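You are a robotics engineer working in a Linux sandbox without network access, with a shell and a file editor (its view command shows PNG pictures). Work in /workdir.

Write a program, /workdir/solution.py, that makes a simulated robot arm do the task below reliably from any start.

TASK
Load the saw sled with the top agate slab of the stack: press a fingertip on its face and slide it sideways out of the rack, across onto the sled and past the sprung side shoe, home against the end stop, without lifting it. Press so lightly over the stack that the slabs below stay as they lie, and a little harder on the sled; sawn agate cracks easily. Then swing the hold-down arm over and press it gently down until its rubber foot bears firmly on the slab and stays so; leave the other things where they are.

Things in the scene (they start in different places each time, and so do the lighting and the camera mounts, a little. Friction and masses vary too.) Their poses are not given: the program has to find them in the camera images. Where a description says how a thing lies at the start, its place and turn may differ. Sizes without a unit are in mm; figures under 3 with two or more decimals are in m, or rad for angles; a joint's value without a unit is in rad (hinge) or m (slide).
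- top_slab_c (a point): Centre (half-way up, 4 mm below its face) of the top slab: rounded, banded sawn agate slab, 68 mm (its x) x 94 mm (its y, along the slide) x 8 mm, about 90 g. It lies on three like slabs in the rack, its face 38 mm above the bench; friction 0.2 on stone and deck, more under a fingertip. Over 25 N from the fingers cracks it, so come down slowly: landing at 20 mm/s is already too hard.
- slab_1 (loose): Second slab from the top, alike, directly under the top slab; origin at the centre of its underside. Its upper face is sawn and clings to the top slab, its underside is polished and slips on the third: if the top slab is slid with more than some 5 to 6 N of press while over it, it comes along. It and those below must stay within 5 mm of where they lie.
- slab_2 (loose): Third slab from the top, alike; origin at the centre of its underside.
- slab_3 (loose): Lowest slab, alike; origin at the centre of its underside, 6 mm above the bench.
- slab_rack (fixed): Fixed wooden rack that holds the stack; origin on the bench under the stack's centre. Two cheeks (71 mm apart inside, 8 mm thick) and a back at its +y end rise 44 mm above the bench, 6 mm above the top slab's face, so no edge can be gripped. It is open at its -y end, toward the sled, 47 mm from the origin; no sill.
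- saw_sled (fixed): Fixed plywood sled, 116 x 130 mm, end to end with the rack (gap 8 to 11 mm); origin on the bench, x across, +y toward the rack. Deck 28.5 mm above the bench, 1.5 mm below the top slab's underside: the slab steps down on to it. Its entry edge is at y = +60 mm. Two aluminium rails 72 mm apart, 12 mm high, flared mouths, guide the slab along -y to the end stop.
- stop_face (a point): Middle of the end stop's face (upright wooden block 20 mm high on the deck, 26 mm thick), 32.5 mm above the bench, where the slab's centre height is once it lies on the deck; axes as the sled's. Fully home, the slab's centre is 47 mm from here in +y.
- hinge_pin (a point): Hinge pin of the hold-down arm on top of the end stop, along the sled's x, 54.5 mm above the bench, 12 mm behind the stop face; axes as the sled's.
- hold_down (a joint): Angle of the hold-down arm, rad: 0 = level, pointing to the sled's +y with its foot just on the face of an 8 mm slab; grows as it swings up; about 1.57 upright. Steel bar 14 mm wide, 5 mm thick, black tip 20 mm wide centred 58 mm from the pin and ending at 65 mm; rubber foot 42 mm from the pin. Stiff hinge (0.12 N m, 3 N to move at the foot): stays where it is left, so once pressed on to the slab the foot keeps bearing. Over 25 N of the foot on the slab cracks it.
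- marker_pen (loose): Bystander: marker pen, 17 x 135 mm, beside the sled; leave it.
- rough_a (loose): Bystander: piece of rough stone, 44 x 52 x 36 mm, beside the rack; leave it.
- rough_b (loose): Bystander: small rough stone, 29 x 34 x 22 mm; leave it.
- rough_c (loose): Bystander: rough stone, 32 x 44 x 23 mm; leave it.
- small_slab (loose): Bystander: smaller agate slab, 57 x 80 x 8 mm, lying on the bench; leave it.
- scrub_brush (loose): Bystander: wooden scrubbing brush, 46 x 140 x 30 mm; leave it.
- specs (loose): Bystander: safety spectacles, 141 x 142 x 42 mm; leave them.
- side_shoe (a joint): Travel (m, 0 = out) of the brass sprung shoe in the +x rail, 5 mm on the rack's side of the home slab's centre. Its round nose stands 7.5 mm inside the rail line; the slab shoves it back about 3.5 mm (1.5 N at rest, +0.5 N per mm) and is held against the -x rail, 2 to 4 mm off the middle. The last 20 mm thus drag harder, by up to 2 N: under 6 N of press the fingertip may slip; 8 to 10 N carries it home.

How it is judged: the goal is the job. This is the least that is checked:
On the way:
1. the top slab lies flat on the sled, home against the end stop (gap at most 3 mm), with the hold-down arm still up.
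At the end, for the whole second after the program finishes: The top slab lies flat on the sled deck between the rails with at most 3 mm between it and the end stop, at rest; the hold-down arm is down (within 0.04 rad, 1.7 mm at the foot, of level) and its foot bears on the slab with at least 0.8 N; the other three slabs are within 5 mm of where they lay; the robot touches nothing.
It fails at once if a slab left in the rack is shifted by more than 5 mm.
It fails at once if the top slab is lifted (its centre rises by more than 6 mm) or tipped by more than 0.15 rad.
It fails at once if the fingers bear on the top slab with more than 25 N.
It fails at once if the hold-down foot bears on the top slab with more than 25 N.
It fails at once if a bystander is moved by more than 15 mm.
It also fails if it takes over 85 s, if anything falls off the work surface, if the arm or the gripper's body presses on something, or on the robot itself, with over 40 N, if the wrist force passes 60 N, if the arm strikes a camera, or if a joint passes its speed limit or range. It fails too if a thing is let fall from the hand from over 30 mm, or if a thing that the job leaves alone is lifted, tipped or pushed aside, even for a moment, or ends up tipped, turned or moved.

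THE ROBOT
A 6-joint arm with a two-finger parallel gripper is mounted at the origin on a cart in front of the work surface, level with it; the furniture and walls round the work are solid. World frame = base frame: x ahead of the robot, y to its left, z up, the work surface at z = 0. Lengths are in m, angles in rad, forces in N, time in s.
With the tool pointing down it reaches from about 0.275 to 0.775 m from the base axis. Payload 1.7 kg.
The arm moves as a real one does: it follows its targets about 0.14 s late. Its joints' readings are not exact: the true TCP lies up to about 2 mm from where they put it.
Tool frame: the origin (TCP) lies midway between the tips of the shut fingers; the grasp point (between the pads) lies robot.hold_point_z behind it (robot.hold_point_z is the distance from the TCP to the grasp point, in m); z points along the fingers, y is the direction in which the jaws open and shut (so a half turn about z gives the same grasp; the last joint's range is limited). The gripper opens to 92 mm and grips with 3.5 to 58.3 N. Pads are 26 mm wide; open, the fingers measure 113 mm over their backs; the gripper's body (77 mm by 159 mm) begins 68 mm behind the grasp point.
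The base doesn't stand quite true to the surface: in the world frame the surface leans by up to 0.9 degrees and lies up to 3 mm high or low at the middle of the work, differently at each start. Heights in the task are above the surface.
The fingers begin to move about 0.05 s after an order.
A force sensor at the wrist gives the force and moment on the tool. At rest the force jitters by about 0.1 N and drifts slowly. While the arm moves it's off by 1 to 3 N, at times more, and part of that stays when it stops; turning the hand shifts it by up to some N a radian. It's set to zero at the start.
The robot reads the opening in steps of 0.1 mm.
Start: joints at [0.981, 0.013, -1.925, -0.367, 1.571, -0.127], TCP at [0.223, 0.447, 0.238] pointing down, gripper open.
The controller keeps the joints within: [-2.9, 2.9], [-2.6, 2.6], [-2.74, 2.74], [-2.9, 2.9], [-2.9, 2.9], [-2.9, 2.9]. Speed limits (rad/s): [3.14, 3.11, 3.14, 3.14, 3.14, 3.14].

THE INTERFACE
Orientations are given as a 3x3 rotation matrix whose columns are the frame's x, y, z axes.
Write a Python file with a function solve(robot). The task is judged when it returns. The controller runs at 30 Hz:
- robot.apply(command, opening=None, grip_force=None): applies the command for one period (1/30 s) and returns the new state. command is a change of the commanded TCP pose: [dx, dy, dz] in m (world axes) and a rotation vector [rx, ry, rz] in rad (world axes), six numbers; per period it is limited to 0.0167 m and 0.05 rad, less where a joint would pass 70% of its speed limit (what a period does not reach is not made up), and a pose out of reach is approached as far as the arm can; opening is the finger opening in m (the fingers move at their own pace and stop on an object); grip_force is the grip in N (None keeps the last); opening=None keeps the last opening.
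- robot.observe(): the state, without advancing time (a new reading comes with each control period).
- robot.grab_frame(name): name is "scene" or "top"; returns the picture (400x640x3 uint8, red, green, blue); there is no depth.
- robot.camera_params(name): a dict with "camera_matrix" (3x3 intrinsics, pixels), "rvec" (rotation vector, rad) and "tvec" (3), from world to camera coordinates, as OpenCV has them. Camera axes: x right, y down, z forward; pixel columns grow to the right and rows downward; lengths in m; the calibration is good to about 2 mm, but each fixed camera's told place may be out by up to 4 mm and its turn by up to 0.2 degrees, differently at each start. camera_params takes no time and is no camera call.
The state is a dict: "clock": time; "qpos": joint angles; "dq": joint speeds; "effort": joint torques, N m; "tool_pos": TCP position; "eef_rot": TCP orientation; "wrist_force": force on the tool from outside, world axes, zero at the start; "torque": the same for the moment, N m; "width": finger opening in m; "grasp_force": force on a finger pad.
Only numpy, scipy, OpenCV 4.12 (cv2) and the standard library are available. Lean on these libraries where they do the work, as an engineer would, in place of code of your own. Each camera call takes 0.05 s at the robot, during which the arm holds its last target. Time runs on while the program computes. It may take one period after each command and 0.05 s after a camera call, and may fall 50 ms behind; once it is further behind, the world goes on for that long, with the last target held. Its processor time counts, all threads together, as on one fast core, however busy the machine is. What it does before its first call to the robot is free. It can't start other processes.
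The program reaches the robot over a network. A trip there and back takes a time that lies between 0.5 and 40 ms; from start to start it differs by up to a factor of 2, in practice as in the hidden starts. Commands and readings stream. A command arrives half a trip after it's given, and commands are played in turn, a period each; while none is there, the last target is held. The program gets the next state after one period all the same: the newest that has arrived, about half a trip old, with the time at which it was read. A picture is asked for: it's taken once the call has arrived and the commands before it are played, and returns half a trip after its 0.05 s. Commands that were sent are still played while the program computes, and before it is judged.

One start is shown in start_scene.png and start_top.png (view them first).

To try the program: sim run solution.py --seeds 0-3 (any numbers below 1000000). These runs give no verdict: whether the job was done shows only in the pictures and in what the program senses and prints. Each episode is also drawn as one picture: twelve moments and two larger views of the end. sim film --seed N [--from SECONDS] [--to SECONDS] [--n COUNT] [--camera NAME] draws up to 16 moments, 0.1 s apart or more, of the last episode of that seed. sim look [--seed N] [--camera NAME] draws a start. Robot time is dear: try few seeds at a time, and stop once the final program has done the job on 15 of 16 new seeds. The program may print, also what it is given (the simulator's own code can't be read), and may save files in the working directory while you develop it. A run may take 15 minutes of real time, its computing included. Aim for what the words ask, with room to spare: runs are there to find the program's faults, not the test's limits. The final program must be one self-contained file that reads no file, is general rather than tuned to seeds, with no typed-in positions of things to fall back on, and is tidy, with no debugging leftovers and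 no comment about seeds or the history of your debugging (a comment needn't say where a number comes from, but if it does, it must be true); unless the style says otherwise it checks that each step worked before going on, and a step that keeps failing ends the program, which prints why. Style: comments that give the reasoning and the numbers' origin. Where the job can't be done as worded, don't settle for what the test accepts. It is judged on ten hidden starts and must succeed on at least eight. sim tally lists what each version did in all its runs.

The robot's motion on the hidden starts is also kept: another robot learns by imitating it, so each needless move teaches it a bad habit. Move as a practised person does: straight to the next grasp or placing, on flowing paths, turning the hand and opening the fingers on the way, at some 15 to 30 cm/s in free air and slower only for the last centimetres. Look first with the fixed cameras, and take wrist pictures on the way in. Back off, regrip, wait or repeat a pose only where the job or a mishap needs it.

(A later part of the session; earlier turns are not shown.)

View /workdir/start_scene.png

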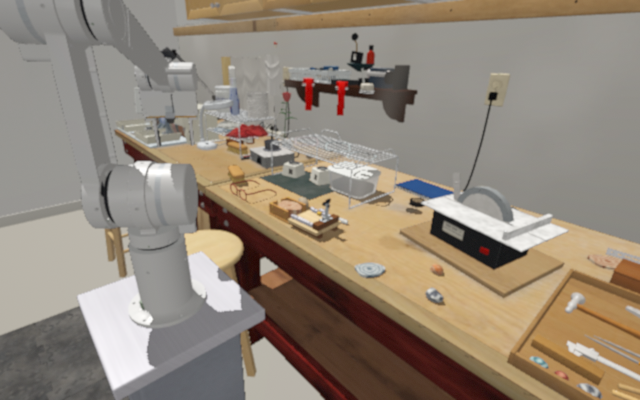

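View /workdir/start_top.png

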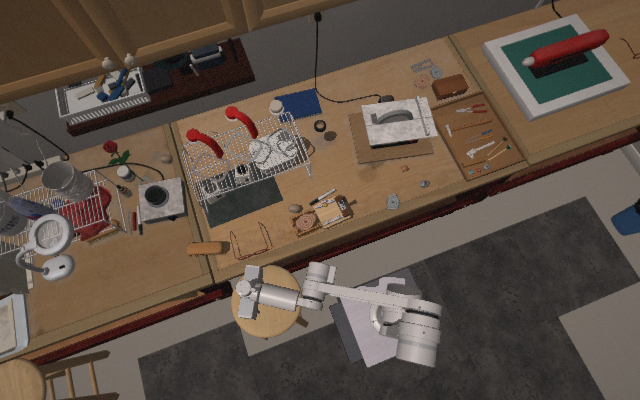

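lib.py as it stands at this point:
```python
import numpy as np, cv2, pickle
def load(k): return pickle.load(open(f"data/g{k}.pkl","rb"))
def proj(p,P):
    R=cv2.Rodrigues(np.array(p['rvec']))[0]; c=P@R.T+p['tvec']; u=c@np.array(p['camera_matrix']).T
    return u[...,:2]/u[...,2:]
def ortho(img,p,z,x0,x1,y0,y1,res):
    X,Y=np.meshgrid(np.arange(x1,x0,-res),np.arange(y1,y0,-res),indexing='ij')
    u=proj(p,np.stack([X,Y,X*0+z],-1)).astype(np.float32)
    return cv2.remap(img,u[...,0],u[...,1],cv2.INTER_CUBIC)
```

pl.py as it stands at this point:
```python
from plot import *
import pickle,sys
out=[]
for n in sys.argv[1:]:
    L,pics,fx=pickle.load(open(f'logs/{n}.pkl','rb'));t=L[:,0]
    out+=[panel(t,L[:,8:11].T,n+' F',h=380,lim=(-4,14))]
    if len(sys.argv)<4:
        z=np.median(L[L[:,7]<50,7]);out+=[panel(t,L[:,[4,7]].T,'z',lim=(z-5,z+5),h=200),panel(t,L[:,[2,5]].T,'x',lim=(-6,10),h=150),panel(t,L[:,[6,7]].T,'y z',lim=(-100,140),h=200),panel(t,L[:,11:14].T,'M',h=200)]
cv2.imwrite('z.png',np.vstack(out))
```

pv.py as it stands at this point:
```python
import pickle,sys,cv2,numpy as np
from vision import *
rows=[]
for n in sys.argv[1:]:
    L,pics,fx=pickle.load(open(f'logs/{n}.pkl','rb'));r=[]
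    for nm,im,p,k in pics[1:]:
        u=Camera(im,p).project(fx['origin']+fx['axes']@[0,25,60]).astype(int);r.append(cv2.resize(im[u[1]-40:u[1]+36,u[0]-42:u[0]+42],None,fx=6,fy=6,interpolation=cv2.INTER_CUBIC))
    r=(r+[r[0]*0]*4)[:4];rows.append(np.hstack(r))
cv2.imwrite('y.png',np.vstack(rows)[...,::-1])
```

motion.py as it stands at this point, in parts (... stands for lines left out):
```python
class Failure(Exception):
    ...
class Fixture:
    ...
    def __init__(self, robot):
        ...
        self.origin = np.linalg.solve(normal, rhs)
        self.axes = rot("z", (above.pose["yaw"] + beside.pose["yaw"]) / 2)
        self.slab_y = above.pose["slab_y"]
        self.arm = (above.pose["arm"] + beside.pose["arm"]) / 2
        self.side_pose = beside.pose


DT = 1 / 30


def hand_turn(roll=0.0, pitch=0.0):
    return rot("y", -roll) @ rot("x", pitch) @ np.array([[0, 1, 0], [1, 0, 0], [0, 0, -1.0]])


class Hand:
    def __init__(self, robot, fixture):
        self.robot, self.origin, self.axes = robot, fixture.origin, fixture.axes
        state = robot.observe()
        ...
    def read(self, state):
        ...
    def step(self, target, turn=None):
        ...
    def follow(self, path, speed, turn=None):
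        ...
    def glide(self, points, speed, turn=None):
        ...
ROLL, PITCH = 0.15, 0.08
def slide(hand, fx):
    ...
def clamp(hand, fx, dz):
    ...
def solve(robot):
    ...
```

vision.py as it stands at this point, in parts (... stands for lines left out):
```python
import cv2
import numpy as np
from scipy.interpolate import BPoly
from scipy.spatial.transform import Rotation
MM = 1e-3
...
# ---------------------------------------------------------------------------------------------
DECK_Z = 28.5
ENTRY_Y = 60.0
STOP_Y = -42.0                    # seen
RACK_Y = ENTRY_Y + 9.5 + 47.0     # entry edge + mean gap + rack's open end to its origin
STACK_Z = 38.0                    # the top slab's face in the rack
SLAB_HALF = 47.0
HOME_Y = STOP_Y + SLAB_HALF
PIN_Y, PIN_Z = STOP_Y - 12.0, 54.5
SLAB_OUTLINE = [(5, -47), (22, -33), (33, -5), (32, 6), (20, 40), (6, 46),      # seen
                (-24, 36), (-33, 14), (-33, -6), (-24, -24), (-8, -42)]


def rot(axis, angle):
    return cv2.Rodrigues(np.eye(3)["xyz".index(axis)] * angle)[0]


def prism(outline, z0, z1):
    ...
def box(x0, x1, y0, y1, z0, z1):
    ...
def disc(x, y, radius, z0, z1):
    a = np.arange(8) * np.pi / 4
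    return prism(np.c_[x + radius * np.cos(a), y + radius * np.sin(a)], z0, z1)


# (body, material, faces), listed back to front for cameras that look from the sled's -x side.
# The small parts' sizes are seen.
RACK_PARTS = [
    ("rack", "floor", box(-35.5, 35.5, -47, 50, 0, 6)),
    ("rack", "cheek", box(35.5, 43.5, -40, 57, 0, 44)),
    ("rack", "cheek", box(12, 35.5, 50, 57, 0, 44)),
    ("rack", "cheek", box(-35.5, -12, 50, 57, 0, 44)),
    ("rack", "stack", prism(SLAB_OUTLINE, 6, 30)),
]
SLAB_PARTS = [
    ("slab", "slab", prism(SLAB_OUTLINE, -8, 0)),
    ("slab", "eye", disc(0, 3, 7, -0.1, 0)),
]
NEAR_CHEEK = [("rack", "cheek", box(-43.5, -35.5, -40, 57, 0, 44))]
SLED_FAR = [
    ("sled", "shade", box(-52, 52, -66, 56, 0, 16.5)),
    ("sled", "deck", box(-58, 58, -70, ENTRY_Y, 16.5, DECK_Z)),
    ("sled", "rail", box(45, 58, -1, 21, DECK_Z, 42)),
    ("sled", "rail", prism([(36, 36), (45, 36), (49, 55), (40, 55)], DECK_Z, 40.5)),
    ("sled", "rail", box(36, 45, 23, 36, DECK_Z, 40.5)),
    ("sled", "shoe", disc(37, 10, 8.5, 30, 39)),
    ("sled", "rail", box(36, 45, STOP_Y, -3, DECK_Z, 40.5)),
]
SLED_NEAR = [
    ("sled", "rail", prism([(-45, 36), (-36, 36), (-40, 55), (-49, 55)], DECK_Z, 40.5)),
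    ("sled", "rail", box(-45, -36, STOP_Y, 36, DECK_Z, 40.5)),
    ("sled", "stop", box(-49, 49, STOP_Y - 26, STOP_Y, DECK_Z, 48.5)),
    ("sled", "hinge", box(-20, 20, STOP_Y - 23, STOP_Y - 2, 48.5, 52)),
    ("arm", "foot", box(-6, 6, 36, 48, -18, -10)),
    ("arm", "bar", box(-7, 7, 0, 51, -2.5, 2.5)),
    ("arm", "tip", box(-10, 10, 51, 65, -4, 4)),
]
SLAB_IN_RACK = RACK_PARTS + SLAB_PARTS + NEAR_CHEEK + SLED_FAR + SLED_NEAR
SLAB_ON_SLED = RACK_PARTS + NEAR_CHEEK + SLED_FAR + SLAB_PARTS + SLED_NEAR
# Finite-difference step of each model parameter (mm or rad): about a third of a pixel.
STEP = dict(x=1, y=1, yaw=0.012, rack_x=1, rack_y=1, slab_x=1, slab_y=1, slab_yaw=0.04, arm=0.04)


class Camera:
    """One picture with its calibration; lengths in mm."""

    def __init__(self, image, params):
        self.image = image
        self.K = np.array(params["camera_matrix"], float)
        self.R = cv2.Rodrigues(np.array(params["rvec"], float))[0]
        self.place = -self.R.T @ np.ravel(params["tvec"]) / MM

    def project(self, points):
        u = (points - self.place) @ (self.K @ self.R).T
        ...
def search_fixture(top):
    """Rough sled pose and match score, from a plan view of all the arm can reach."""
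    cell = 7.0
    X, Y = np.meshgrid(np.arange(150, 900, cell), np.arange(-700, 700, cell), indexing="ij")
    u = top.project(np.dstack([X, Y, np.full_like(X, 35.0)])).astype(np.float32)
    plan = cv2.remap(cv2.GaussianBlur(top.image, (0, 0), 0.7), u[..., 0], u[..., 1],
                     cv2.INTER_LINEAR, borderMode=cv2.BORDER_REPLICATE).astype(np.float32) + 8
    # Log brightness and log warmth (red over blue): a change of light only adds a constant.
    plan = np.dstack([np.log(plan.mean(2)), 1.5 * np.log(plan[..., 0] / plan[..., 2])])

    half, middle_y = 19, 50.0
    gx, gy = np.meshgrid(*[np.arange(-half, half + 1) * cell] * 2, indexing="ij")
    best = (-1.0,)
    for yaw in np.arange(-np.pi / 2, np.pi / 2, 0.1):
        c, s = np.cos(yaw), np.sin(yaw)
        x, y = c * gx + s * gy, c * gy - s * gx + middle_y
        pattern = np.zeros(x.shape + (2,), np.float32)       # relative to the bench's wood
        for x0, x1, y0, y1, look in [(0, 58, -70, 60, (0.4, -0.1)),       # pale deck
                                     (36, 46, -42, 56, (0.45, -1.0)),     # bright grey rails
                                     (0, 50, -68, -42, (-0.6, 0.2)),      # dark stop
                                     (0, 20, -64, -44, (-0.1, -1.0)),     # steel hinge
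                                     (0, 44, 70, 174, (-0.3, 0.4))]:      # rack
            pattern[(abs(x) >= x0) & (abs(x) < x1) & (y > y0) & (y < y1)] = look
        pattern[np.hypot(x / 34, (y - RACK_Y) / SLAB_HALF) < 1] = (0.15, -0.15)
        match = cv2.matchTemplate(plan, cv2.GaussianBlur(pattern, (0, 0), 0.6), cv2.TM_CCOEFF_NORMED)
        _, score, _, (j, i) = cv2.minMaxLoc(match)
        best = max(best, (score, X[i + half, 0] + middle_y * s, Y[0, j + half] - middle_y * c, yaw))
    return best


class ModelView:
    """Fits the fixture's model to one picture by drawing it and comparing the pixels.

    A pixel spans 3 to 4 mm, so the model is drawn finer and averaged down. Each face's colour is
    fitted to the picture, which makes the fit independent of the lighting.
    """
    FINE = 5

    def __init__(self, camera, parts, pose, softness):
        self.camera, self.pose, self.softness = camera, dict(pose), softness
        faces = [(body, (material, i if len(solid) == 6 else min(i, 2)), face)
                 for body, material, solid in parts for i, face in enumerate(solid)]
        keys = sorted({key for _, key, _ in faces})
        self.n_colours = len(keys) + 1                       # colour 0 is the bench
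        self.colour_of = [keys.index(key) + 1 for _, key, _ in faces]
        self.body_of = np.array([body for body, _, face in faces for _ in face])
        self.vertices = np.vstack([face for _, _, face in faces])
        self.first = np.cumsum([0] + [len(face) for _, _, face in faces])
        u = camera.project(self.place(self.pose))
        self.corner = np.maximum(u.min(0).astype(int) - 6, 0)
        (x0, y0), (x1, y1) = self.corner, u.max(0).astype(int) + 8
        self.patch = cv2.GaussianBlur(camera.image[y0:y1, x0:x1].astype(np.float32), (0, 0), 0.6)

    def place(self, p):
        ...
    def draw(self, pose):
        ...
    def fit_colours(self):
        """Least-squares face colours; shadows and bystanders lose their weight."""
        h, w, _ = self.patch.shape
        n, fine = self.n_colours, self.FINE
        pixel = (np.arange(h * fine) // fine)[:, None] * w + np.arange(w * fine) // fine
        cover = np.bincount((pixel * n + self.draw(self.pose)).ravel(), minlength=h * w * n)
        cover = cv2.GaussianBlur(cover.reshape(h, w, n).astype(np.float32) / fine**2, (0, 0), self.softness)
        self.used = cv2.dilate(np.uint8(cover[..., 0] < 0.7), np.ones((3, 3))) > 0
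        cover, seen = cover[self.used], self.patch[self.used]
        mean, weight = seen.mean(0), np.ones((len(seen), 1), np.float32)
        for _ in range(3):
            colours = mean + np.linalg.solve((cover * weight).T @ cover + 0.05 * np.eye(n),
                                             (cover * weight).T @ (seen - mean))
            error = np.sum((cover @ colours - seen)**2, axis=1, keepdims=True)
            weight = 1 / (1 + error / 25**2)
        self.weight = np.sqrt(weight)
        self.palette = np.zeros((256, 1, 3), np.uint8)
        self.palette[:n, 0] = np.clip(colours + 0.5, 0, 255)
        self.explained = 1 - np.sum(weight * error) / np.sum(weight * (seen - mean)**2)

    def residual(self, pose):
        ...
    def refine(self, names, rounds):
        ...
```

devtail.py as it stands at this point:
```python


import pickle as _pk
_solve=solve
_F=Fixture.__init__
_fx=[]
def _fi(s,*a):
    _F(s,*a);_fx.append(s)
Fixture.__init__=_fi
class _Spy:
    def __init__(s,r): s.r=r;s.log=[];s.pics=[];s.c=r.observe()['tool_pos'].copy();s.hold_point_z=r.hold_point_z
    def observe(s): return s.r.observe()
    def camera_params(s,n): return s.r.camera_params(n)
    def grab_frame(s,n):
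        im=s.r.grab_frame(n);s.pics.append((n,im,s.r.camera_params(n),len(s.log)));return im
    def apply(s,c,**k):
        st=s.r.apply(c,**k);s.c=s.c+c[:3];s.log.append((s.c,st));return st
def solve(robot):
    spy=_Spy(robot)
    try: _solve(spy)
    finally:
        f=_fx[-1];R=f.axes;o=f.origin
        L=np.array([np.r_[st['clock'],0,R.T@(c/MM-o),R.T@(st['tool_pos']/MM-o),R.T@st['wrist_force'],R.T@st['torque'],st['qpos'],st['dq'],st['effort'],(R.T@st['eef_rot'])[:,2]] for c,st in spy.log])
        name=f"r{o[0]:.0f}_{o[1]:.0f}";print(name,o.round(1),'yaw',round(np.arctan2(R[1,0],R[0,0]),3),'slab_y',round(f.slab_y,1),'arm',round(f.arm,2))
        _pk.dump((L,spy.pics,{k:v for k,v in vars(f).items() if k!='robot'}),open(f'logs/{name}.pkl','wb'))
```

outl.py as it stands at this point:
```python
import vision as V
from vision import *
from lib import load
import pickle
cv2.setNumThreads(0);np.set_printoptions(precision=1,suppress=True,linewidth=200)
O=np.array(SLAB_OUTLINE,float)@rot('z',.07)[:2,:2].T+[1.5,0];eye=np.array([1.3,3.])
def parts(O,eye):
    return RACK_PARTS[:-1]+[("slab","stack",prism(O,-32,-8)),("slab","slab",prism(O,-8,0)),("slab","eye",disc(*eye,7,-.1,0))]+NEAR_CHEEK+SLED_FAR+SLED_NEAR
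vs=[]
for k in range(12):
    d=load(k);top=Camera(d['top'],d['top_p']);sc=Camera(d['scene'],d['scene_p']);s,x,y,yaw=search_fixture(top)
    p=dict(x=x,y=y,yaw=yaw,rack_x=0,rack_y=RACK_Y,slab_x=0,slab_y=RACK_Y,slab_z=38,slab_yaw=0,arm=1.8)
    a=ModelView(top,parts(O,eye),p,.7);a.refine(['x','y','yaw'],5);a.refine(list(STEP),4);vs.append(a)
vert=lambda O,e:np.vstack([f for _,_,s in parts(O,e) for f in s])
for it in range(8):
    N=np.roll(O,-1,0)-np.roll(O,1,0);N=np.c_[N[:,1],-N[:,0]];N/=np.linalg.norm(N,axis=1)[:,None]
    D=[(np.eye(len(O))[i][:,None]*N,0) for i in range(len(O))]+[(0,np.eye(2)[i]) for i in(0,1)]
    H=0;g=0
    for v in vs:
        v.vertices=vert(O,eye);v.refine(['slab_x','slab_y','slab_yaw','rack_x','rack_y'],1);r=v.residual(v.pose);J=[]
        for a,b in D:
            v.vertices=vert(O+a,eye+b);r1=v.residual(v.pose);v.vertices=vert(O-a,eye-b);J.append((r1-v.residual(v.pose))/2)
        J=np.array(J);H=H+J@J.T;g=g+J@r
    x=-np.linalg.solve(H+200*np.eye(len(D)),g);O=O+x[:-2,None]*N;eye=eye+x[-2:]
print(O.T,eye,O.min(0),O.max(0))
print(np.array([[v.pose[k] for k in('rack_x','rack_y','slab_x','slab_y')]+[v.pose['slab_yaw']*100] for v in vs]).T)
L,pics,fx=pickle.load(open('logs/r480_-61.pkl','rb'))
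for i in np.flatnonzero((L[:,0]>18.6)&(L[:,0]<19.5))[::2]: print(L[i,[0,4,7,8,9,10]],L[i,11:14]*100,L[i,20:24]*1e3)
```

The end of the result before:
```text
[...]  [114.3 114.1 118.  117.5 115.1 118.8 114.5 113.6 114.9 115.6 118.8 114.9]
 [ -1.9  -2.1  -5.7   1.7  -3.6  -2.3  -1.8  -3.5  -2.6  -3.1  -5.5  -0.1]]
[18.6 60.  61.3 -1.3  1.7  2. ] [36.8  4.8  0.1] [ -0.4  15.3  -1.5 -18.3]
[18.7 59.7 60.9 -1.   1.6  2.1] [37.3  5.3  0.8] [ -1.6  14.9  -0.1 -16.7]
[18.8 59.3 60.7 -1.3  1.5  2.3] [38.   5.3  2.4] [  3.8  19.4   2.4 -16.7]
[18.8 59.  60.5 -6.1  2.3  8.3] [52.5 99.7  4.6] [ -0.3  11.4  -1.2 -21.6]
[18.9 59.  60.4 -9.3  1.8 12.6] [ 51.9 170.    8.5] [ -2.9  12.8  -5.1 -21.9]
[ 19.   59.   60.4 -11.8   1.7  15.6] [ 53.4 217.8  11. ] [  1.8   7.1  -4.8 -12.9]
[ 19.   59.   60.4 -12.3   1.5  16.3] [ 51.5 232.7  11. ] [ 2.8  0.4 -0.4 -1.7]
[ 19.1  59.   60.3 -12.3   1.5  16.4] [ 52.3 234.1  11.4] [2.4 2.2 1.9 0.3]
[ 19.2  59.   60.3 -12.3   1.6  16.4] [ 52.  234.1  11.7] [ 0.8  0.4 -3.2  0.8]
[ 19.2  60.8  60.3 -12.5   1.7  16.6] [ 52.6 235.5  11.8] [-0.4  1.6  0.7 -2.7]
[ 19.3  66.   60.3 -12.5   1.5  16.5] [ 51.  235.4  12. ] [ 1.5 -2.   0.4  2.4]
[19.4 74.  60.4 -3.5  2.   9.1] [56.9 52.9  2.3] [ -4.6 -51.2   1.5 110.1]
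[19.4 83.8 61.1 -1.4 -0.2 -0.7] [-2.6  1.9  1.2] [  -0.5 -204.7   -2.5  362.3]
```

```bash
cd /workdir; python3 - <<'E'
s=open('vision.py').read()
s='''"""Load the saw sled: slide the top agate slab out of its rack and home, then clamp it.

1. Fit a model of the rack and sled to the pictures of both fixed cameras.
2. Land the shut fingers on the slab and drag it to the end stop under force control.
3. Hop over the hold-down, check from there that the slab is home, swing the arm over and press it.

Lengths are in mm and forces in N, in the sled's frame: x across, +y toward the rack, z up from
the bench.
"""
'''+s
a=s.index("# ------");b=s.index("DECK_Z =")
s=s[:a].rstrip()+'''
DT = 1 / 30

# The fixture. Sizes are the task's, except those marked "seen": these were measured in pictures.
'''+s[b:]
a=s.index("SLAB_OUTLINE =");b=s.index("def rot(")
s=s[:a]+'''SLAB_OUTLINE = [(8, -46.5), (26, -33), (34, -4), (32.5, 7), (20.5, 41.5), (5.5, 46.5),    # seen
                (-23.5, 34.5), (-34, 13), (-32, -7.5), (-20.5, -24.5), (-5, -42.5)]


class Failure(Exception):
    """A step did not work and cannot be put right."""


# ----------------------------------------------------------------------------------- seeing


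'''+s[b:]
s=s.replace("HOME_Y = STOP_Y + SLAB_HALF\n","HOME_Y = STOP_Y + SLAB_HALF\nLOADED_Z = DECK_Z + 8.0           # the slab's face on the sled\n")
s=s.replace("PIN_Y, PIN_Z = STOP_Y - 12.0, 54.5\n","PIN_Y, PIN_Z = STOP_Y - 12.0, 54.5\nARM_LENGTH, ARM_BACK = 65.0, 4.0  # pin to the tip's end; axis to the tip's back (seen)\n")
s=s.replace("box(-10, 10, 51, 65, -4, 4)","box(-10, 10, 51, ARM_LENGTH, -ARM_BACK, ARM_BACK)").replace("disc(0, 3, 7","disc(0.5, 3, 7")
s=s.replace('"""Rough sled pose and match score, from a plan view of all the arm can reach."""','"""Likely sled poses (x, y, yaw), best first, from a plan view of all the arm can reach."""')
s=s.replace("    best = (-1.0,)\n","    hits = []\n")
a=s.index("        best = max(best");b=s.index("class ModelView")
s=s[:a]+'''        hits.append((score, X[i + half, 0] + middle_y * s, Y[0, j + half] - middle_y * c, yaw))
    return [hit[1:] for hit in sorted(hits, reverse=True)]


'''+s[b:]
s=s.replace('''    def __init__(self, image, params):
        self.image = image
''','''    def __init__(self, robot, name):
        self.image, params = robot.grab_frame(name), robot.camera_params(name)
        self.softness = {"top": 0.7, "scene": 1.0}[name]     # blur in pixels that suits its pictures
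''')
s=s.replace("parts, pose, softness):\n        self.camera, self.pose, self.softness = camera, dict(pose), softness","parts, pose):\n        self.camera, self.pose, self.softness = camera, dict(pose), camera.softness")
s=s.replace('''        """Least-squares face colours; shadows and bystanders lose their weight."""''','''        """Least-squares face colours, with shadows and bystanders weighted down as outliers."""''')
s=s.replace("        self.explained = 1 - np.sum(weight * error) / np.sum(weight * (seen - mean)**2)\n","        self.explained = 1 - np.sum(weight * error) / np.sum(weight * (seen - mean)**2)\n")
s+='''
    def scan(self, poses):
        """Adopt the one of these changes to the pose that explains the picture best."""
        scores = []
        for change in poses:
            self.pose.update(change)
            self.fit_colours()
            scores.append(self.explained)
        self.pose.update(poses[int(np.argmax(scores))])
'''
open('vision.py','w').write(s)
E
cat > motion.py <<'E'


class Fixture:
    """The sled's frame in the world, and how the slab and the hold-down lie in it."""

    def __init__(self, robot):
        self.robot = robot
        top, scene = Camera(robot, "top"), Camera(robot, "scene")
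        for x, y, yaw in search_fixture(top)[:5]:
            guess = dict(x=x, y=y, yaw=yaw, rack_x=0, rack_y=RACK_Y, slab_x=0, slab_y=RACK_Y,
                         slab_z=STACK_Z, slab_yaw=0, arm=1.7)
            above = ModelView(top, SLAB_IN_RACK, guess)
            above.refine(["x", "y", "yaw"], 5)
            above.refine(list(STEP), 5)
            beside = ModelView(scene, SLAB_IN_RACK, above.pose)
            beside.refine(["x", "y"], 5)
            beside.refine(["x", "y", "yaw", "arm", "rack_y", "slab_y"], 3)
            # A true fit explains some 95% of the contrast, and the two cameras agree on the yaw.
            if (min(above.explained, beside.explained) > 0.88
                    and abs(above.pose["yaw"] - beside.pose["yaw"]) < 0.05):
                break
        else:
            raise Failure("the rack and sled were not found in the pictures")

        # Each camera gives a ray to the sled, uncertain sideways by its calibration (4 mm and
        # 0.2 degrees at most: about 3 mm and 2.2 mm rms here); the bench is at z = 0 within 2 mm rms.
        normal, rhs = np.diag([0, 0, 1 / 2.0**2]), np.zeros(3)
        for view, sigma in ((above, 3.0), (beside, 2.2)):
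            point = np.array([view.pose["x"], view.pose["y"], 0])
            ray = point + [0, 0, STACK_Z] - view.camera.place
            weight = (np.eye(3) - np.outer(ray, ray) / (ray @ ray)) / sigma**2
            normal, rhs = normal + weight, rhs + weight @ point
        self.origin = np.linalg.solve(normal, rhs)
        self.axes = rot("z", (above.pose["yaw"] + beside.pose["yaw"]) / 2)
        self.slab = np.array([above.pose[k] for k in ("slab_x", "slab_y", "slab_z")])
        self.arm = (above.pose["arm"] + beside.pose["arm"]) / 2
        # Later looks start from the same camera's own fit, so its calibration error cancels.
        self.from_top, self.from_scene = above.pose, beside.pose

    def look_at_slab(self):
        """Find the slab again from above; returns its gap to the end stop."""
        view = ModelView(Camera(self.robot, "top"), SLAB_ON_SLED,
                         {**self.from_top, "slab_x": -2, "slab_z": LOADED_Z})
        view.scan([dict(slab_y=y) for y in np.arange(HOME_Y, RACK_Y, 12)])
        view.refine(["slab_x", "slab_y", "slab_yaw"], 4)
        self.slab = np.array([view.pose[k] for k in ("slab_x", "slab_y", "slab_z")])
        return self.slab[1] - HOME_Y

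    def look_at_hold_down(self):
        """Find the hold-down's angle again from the side, good to about 0.1 rad."""
        view = ModelView(Camera(self.robot, "scene"), SLAB_ON_SLED,
                         {**self.from_scene, "slab_x": self.slab[0], "slab_y": self.slab[1],
                          "slab_z": LOADED_Z})
        view.scan([dict(arm=a) for a in np.arange(0, 2.05, 0.2)])
        view.refine(["arm"], 2)
        self.arm = view.pose["arm"]
        return self.arm


# ----------------------------------------------------------------------------------- moving

LAG = 0.14                        # s by which the arm follows its target
TIP_HALF_X, TIP_HALF_Y = 7.0, 13.0      # the shut fingers' end face: across the jaws, along the pads


def hand_turn(roll=0.0, pitch=0.0):
    """Fingers down with the jaws across the sled, so that the gripper's narrow side faces the
    hold-down. Roll points the fingers toward +x, pitch toward +y."""
    return rot("y", -roll) @ rot("x", pitch) @ np.array([[0, 1, 0], [1, 0, 0], [0, 0, -1.0]])


class Hand:
    """The shut gripper, commanded and read in the sled's frame."""

    def __init__(self, robot, fixture):
        self.robot, self.origin, self.axes = robot, fixture.origin, fixture.axes
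        state = robot.observe()
        self.read(state)
        self.target, self.turn = self.place.copy(), self.axes.T @ state["eef_rot"]

    def read(self, state):
        self.place = self.axes.T @ (state["tool_pos"] / MM - self.origin)
        self.force = self.axes.T @ state["wrist_force"]
        self.torque = self.axes.T @ state["torque"]

    def step(self, target, turn=None):
        turn = self.turn if turn is None else turn
        shift = self.axes @ (target - self.target) * MM
        spin = self.axes @ Rotation.from_matrix(turn @ self.turn.T).as_rotvec()
        self.target, self.turn = np.array(target, float), turn
        self.read(self.robot.apply(np.r_[shift, spin], opening=0.0, grip_force=30))

    def follow(self, path, speed, turn=None, until=lambda: False):
        """Go along a polyline, easing in and out with this peak speed, and turn on the way."""
        length = np.r_[0, np.cumsum(np.linalg.norm(np.diff(path, axis=0), axis=1))]
        first = self.turn
        spin = Rotation.from_matrix((first if turn is None else turn) @ first.T).as_rotvec()
        n = int(max(np.pi / 2 * length[-1] / speed, 0.5) / DT)
        for s in (1 - np.cos(np.pi * np.arange(1, n + 1) / n)) / 2:
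            self.step([np.interp(s * length[-1], length, c) for c in path.T],
                      Rotation.from_rotvec(s * spin).as_matrix() @ first)
            if until():
                return

    def glide(self, points, speed, turn=None):
        """One flowing move: the Bezier curve from here with these control points."""
        curve = BPoly(np.vstack([self.target, *points])[:, None], [0, 1])
        self.follow(curve(np.linspace(0, 1, 100)), speed, turn)


class Slide:
    """One drag of the slab toward the end stop.

    The joints have dry friction worth 6 to 15 N at the fingertip, so one that stops or reverses
    makes the press jump by more than the stack allows. The hand therefore leans a little and keeps
    rolling slowly about the fingertip: shoulder, elbow and wrist then all keep turning one way,
    and the press can be held within about 1 N.
    """
    ROLL, ROLL_RATE = 0.15, 0.012       # rad at the start, rad/s
    ROLL_PER_REACH = 0.002              # rad more per mm that the slide changes the arm's reach
    PITCH = 0.08        # more than the slab ever tips, so the fingers' leading corner pulls it
    LANDING_SPEED = 3.5                 # mm/s, a sixth of what is too hard
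    LIGHT, FIRM = 2.7, 10.0             # midway between slipping and the stack's 5 N; past the shoe
    GAIN, INTEGRAL_GAIN = 0.2, 0.5      # mm/N and mm/s/N, for an arm of about 3 N/mm that lags
    OVERRUN = 13.0      # allowed for slip; much more and the gripper's body nears the hold-down

    def __init__(self, hand, slab):
        self.hand, self.slab, self.roll = hand, slab, self.ROLL

    def step(self, target, extra_roll=0.0):
        self.roll += self.ROLL_RATE * DT + extra_roll
        self.hand.step(target, hand_turn(self.roll, self.PITCH))

    def tip_drop(self):
        """How far the leaning fingers' lowest corner is below the TCP."""
        return TIP_HALF_X * np.sin(self.roll) + TIP_HALF_Y * np.sin(self.PITCH)

    def land(self, face_z, doubt):
        """Come down on the slab's middle, whose height is face_z give or take doubt."""
        hand = self.hand
        hover = np.array([self.slab[0] + 4, self.slab[1], face_z + self.tip_drop() + doubt + 2])
        via = [hover + [0, 0, 130], hover + [0, 0, 40], hover]
        if hand.target[2] < 150:        # from behind the hold-down: rise over it first
            via.insert(0, [*hand.target[:2], 190])
        hand.glide(via, 300, hand_turn(self.roll, self.PITCH))
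        readings = []
        while hand.target[2] > face_z - doubt - 2:
            self.step(hand.target - [0, 0, self.LANDING_SPEED * DT])
            readings.append(np.r_[hand.force, hand.torque[0]])
            if len(readings) > 12:      # the sensor's zero is what it read just before the touch
                self.zero = np.mean(readings[-24:-4], axis=0)
                if hand.force[2] - self.zero[2] > 1.2:
                    return
        raise Failure("the fingertip found no slab where the cameras saw one")

    def drag(self):
        """Slide until the stop is felt or the way is used up; returns the height of the face."""
        hand = self.hand
        x, y, level = hand.target + [0, 0, LAG * self.LANDING_SPEED]
        offset = self.slab[1] - y       # the slab's centre from the TCP, if nothing slips
        force, speed = hand.force - self.zero[:3], 0.0
        level -= self.GAIN * (force[2] - self.LIGHT)
        least_drag, blocked = np.inf, 0
        for _ in range(int(20 / DT)):
            slab_y = y + offset
            force += 0.6 * (hand.force - self.zero[:3] - force)
            # The shoe starts to drag some 25 mm from home. By then only the slab's tail is on the
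            # stack and the fingers press near its nose, so the stack bears about a third of it.
            press = np.interp(slab_y - HOME_Y, [17, 31], [self.FIRM, self.LIGHT])
            error = np.clip(force[2] - press, -3.5, 6)
            level += self.INTEGRAL_GAIN * error * DT
            # Give way sideways, so that the rails and the shoe steer the slab.
            x += 1.5 * (force[0] - np.clip(force[0], -0.5, 0.5)) * DT
            # Advance only while the press neither lets the fingers slip nor drags the next slab.
            cruise = np.interp(slab_y - HOME_Y, [20, 40], [11, 20])
            gate = np.interp(force[2] / press, [0.2, 0.5, 1.4, 1.75], [0, 1, 1, 0])
            speed = min(speed + 35 * DT, cruise * gate)
            y -= speed * DT
            # Once the fingers pass the stack's edge, the slab's nose dips on to the deck.
            sink = np.interp(RACK_Y - slab_y, [34, 55, 94], [0, 0.7, 1.2])
            reach = hand.target[:2] + (hand.axes.T @ hand.origin)[:2]
            self.step([x, y, level + self.GAIN * error - sink],
                      self.ROLL_PER_REACH * speed * DT * abs(reach[1]) / np.linalg.norm(reach))

            # Past the shoe the drag falls to a quarter of the press; at the stop it jumps to a
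            # half, where the fingers slip. The wrist's moment (lever 0.18 m) shows this best.
            if slab_y < HOME_Y + 3 and force[2] > press / 2:
                drag = (hand.torque[0] - self.zero[3]) / 0.18 / force[2]
                least_drag = min(least_drag, drag)
                blocked = blocked + 1 if drag > least_drag + 0.13 else 0
            if blocked >= 4 or slab_y < HOME_Y - self.OVERRUN:
                break
        return hand.place[2] - self.tip_drop()


PUSH_RADIUS = 56.0      # from the pin to where the fingers' edge pushes: on the black tip


def behind_hold_down(angle, bench_z):
    """TCP from which the fingers can sweep into the hold-down, about 10 mm clear of it."""
    if angle < 1.4:
        return on_hold_down(angle + 0.2, bench_z)
    lean = min(ARM_LENGTH * np.cos(angle), 0)
    return on_hold_down(np.pi / 2, bench_z) + [0, lean - 10, 0]


def on_hold_down(angle, bench_z):
    """TCP that puts the fingers' +y edge on the back of the hold-down's tip at this angle."""
    return rot("x", angle) @ [0, PUSH_RADIUS, ARM_BACK] + [0, PIN_Y - TIP_HALF_Y, PIN_Z + bench_z]


def load_slab(hand, fixture):
    """Get the slab home and the fingers behind the hold-down; returns the bench's felt height."""
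    # The bench (3 mm), its lean (1.5 mm) and the arm (2 mm) leave the first height in doubt.
    face_z, doubt = STACK_Z, 6.5
    for _ in range(3):
        slide = Slide(hand, fixture.slab)
        slide.land(face_z, doubt)
        face_z, doubt = slide.drag(), 2.5
        bench_z = face_z - LOADED_Z
        # Straight up first, since the gripper's body is level with the hold-down's tip (119 mm
        # high), then over it with some 20 mm to spare.
        (x, y, _), behind = hand.target, behind_hold_down(fixture.arm, bench_z)
        hand.glide([[x, y, 150], [0, y - 10, 165], [0, behind[1] - 8, 175], behind], 220, hand_turn())
        gap = fixture.look_at_slab()
        if gap < 2.0:       # the 3 mm allowed, less what the camera may be out by
            return bench_z
        print(f"The slab is {gap:.1f} mm short of the end stop.")
    raise Failure("the slab would not go home in three tries")


def press_hold_down(hand, angle, bench_z):
    """Swing the arm down from this angle and press it; true if it came to bear when level."""
    # The hinge takes about 2 N here. 7 N puts about 7 N on the foot: over twice the 3 N that the
    # hinge can keep there, and far from the 25 N that cracks the slab.
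    zero, firm = hand.force[2], 7.0
    level_z = on_hold_down(0, bench_z)[2]

    def creep(speed, force):
        while hand.force[2] - zero < force and hand.target[2] > level_z - 5:
            hand.step(hand.target - [0, 0, speed * DT])

    arc = [on_hold_down(a, bench_z) for a in np.linspace(min(angle, np.pi / 2), 0.045, 40)]
    hand.follow(np.vstack([hand.target, arc]), 100,
                until=lambda: hand.place[2] < level_z + 10 and hand.force[2] - zero > firm)
    # With the foot down the force rises by some 12 N per mm, so creep, stop at the first sign of
    # it and let the arm's lag finish the press; then add whatever is missing.
    creep(2.0, 4.0)
    for _ in range(7):
        hand.step(hand.target)
    creep(0.7, firm)
    bearing = hand.force[2] - zero >= firm and abs(hand.place[2] - level_z) < 3
    hand.glide([hand.target + [0, 0, 70]], 180)
    return bearing


def clamp_slab(hand, fixture, bench_z):
    for attempt in range(2):
        if attempt:
            behind = behind_hold_down(fixture.arm, bench_z)
            hand.glide([[*hand.target[:2], 170], [*behind[:2], 170], behind], 200)
        bearing = press_hold_down(hand, fixture.arm, bench_z)
        angle = fixture.look_at_hold_down()
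        if bearing and angle < 0.3:
            return
        print(f"The hold-down is not bearing on the slab; it is seen at {angle:.2f} rad.")
    raise Failure("the hold-down would not go down in two tries")


def solve(robot):
    try:
        fixture = Fixture(robot)
        hand = Hand(robot, fixture)
        bench_z = load_slab(hand, fixture)
        clamp_slab(hand, fixture, bench_z)
        print("The slab is home and clamped.")
    except Failure as why:
        print(f"Stopped: {why}.")
E
python3 - <<'E'
s=open('/workdir/devtail.py').read()
s=s.replace("_fx.append(s)","_fx.append(s);s.slab0=s.slab.copy();s.arm0=s.arm").replace("'slab_y',round(f.slab_y,1),'arm',round(f.arm,2)","'slab',f.slab0.round(1),f.slab.round(1),'arm',round(f.arm0,2),round(f.arm,2)")
s=s.replace("import pickle as _pk","import pickle as _pk\nnp.set_printoptions(suppress=True)")
open('/workdir/devtail.py','w').write(s)
E
cat > off.py <<'E'
from solution import *
from lib import load
import time,pickle
np.set_printoptions(precision=2,suppress=True)
class Rb:
    def __init__(s,d):s.d=d
    def grab_frame(s,n):return s.d[n]
    def camera_params(s,n):return s.d[n+'_p']
for k in range(12):
    f=Fixture(Rb(load(k)));print(f.origin,f.slab,round(f.arm,2),round(f.from_top['yaw']-f.from_scene['yaw'],3))
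L,p,_=pickle.load(open('logs/r480_-61.pkl','rb'));r=Rb(dict(top=p[0][1],scene=p[1][1],top_p=p[0][2],scene_p=p[1][2]));f=Fixture(r)
r.d['top']=p[3][1];r.d['scene']=p[4][1];t=time.time();print(f.look_at_slab(),f.slab,time.time()-t,f.look_at_hold_down(),time.time()-t)
E
cat vision.py motion.py > solution.py; OMP_NUM_THREADS=1 python3 off.py
```

```text
[480.05 -61.18   0.44] [  0.99 113.95  38.  ] 1.8 0.007
[497.84 -23.24  -0.49] [  1.21 113.71  38.  ] 1.69 -0.005
[507.07 -73.4   -0.82] [  0.08 117.86  38.  ] 1.72 0.001
[497.07  16.14  -0.54] [ -1.26 117.33  38.  ] 1.81 0.005
[458.62  44.86  -0.19] [  0.83 115.17  38.  ] 1.7 0.008
[505.24  -6.57   1.56] [  0.61 119.45  38.  ] 1.8 -0.005
[463.72   5.06   1.71] [ -0.18 114.86  38.  ] 1.78 -0.004
[499.38  22.99  -0.86] [  2.9  113.38  38.  ] 1.69 0.007
[513.42   5.2    0.58] [  0.32 114.92  38.  ] 1.7 -0.002
[461.89 -13.95   0.77] [  1.32 115.95  38.  ] 1.76 -0.011
[504.98   8.93   1.53] [  0.99 118.48  38.  ] 1.84 0.001
[495.81  36.41  -0.95] [  2.21 114.49  38.  ] 1.7 0.002
-1.8929104323475294 [-2.6   3.11 36.5 ] 0.10825204849243164 0.01150424080816139 0.25145506858825684
```

```bash
cd /workdir; python3 - <<'E'
s=open('motion.py').read()
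s=s.replace("arm=1.7)","arm=1.8)")
s=s.replace('''            above.refine(list(STEP), 5)''','''            above.scan([dict(arm=a) for a in np.arange(1.5, 2.05, 0.1)])
            above.refine(list(STEP), 4)''')
open('motion.py','w').write(s)
E
cat vision.py motion.py > solution.py; OMP_NUM_THREADS=1 python3 off.py; cat solution.py devtail.py > dev.py; sim run dev.py --seeds 1-4
```

```text
[479.86 -61.06   0.45] [  1.34 113.98  38.  ] 1.92 0.013
[497.88 -23.22  -0.53] [  1.29 113.65  38.  ] 1.69 -0.004
[507.33 -73.28  -0.85] [  0.22 117.61  38.  ] 1.86 -0.002
[497.08  16.16  -0.53] [ -0.81 117.43  38.  ] 1.9 0.005
[458.68  44.88  -0.19] [  0.57 115.09  38.  ] 1.68 0.007
[505.27  -6.52   1.53] [  0.63 119.26  38.  ] 1.81 -0.004
[463.67   5.19   1.77] [  0.05 114.86  38.  ] 1.9 -0.0
[499.34  23.1   -0.88] [  2.98 113.3   38.  ] 1.52 0.009
[513.42   5.19   0.61] [  0.41 114.97  38.  ] 1.7 -0.003
[462.02 -14.15   0.75] [  1.65 116.19  38.  ] 1.9 -0.012
[504.79   9.11   1.52] [  1.2  118.23  38.  ] 2.0 0.006
[495.93  36.69  -0.95] [  2.21 114.2   38.  ] 1.49 0.001
-1.5176489287991157 [-2.52  3.48 36.5 ] 0.11503005027770996 0.014016375594860866 0.2591843605041504
seed 1: ran (30.96 s, 1.14 s of it while the program computed)
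  peaks (forces smoothed over 0.04 s; joint_speed as a share of its limit): {'wrist_N': 14.22, 'joint_speed': 0.44}
  printed:
    The slab is 22.1 mm short of the end stop.
    The slab is 24.0 mm short of the end stop.
    The slab is 24.2 mm short of the end stop.
    Stopped: the slab would not go home in three tries.
    r498_-23 [497.7 -23.4  -0.4] yaw 0.264 slab [  1.3 113.9  38. ] [-0.8 29.2 36.5] arm 1.68 1.68
seed 2: ran (20.51 s, 0.81 s of it while the program computed)
  peaks (forces smoothed over 0.04 s; joint_speed as a share of its limit): {'wrist_N': 10.76, 'joint_speed': 0.5}
  printed:
    The slab is home and clamped.
    r497_16 [497.1  16.2  -0.5] yaw -0.263 slab [ -0.9 117.5  38. ] [-4.1  3.5 36.5] arm 1.89 0.02
seed 3: ran (27.0 s, 0.91 s of it while the program computed)
  peaks (forces smoothed over 0.04 s; joint_speed as a share of its limit): {'wrist_N': 10.75, 'joint_speed': 0.41}
  printed:
    The hold-down is not bearing on the slab; it is seen at 1.66 rad.
    The hold-down is not bearing on the slab; it is seen at 1.65 rad.
    Stopped: the hold-down would not go down in two tries.
    r507_-73 [507.3 -73.3  -0.8] yaw 0.044 slab [  0.2 117.7  38. ] [-2.   3.1 36.5] arm 1.86 1.65
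seed 4: ran (20.79 s, 0.69 s of it while the program computed)
  peaks (forces smoothed over 0.04 s; joint_speed as a share of its limit): {'wrist_N': 12.77, 'joint_speed': 0.51}
  printed:
    The slab is home and clamped.
    r505_-7 [505.3  -6.5   1.5] yaw -0.26 slab [  0.5 119.3  38. ] [-2.2  2.9 36.5] arm 1.81 -0.0
seed 1 drawn, picture: /workdir/pics/film_18_1.png
seed 2 drawn, picture: /workdir/pics/film_18_2.png
seed 3 drawn, picture: /workdir/pics/film_18_3.png
seed 4 drawn, picture: /workdir/pics/film_18_4.png
4 run
```

```bash
cd /workdir; python3 pl.py r498_-23 r507_-73; python3 pv.py r498_-23 r507_-73 r497_16
```

View /workdir/z.png

View /workdir/y.png

```text
Traceback (most recent call last):
  File "/workdir/pv.py", line 7, in <module>
    u=Camera(im,p).project(fx['origin']+fx['axes']@[0,25,60]).astype(int);r.append(cv2.resize(im[u[1]-40:u[1]+36,u[0]-42:u[0]+42],None,fx=6,fy=6,interpolation=cv2.INTER_CUBIC))
      ~~~~~~^^^^^^
  File "/workdir/vision.py", line 104, in __init__
    self.image, params = robot.grab_frame(name), robot.camera_params(name)
                         ^^^^^^^^^^^^^^^^
AttributeError: 'numpy.ndarray' object has no attribute 'grab_frame'
```

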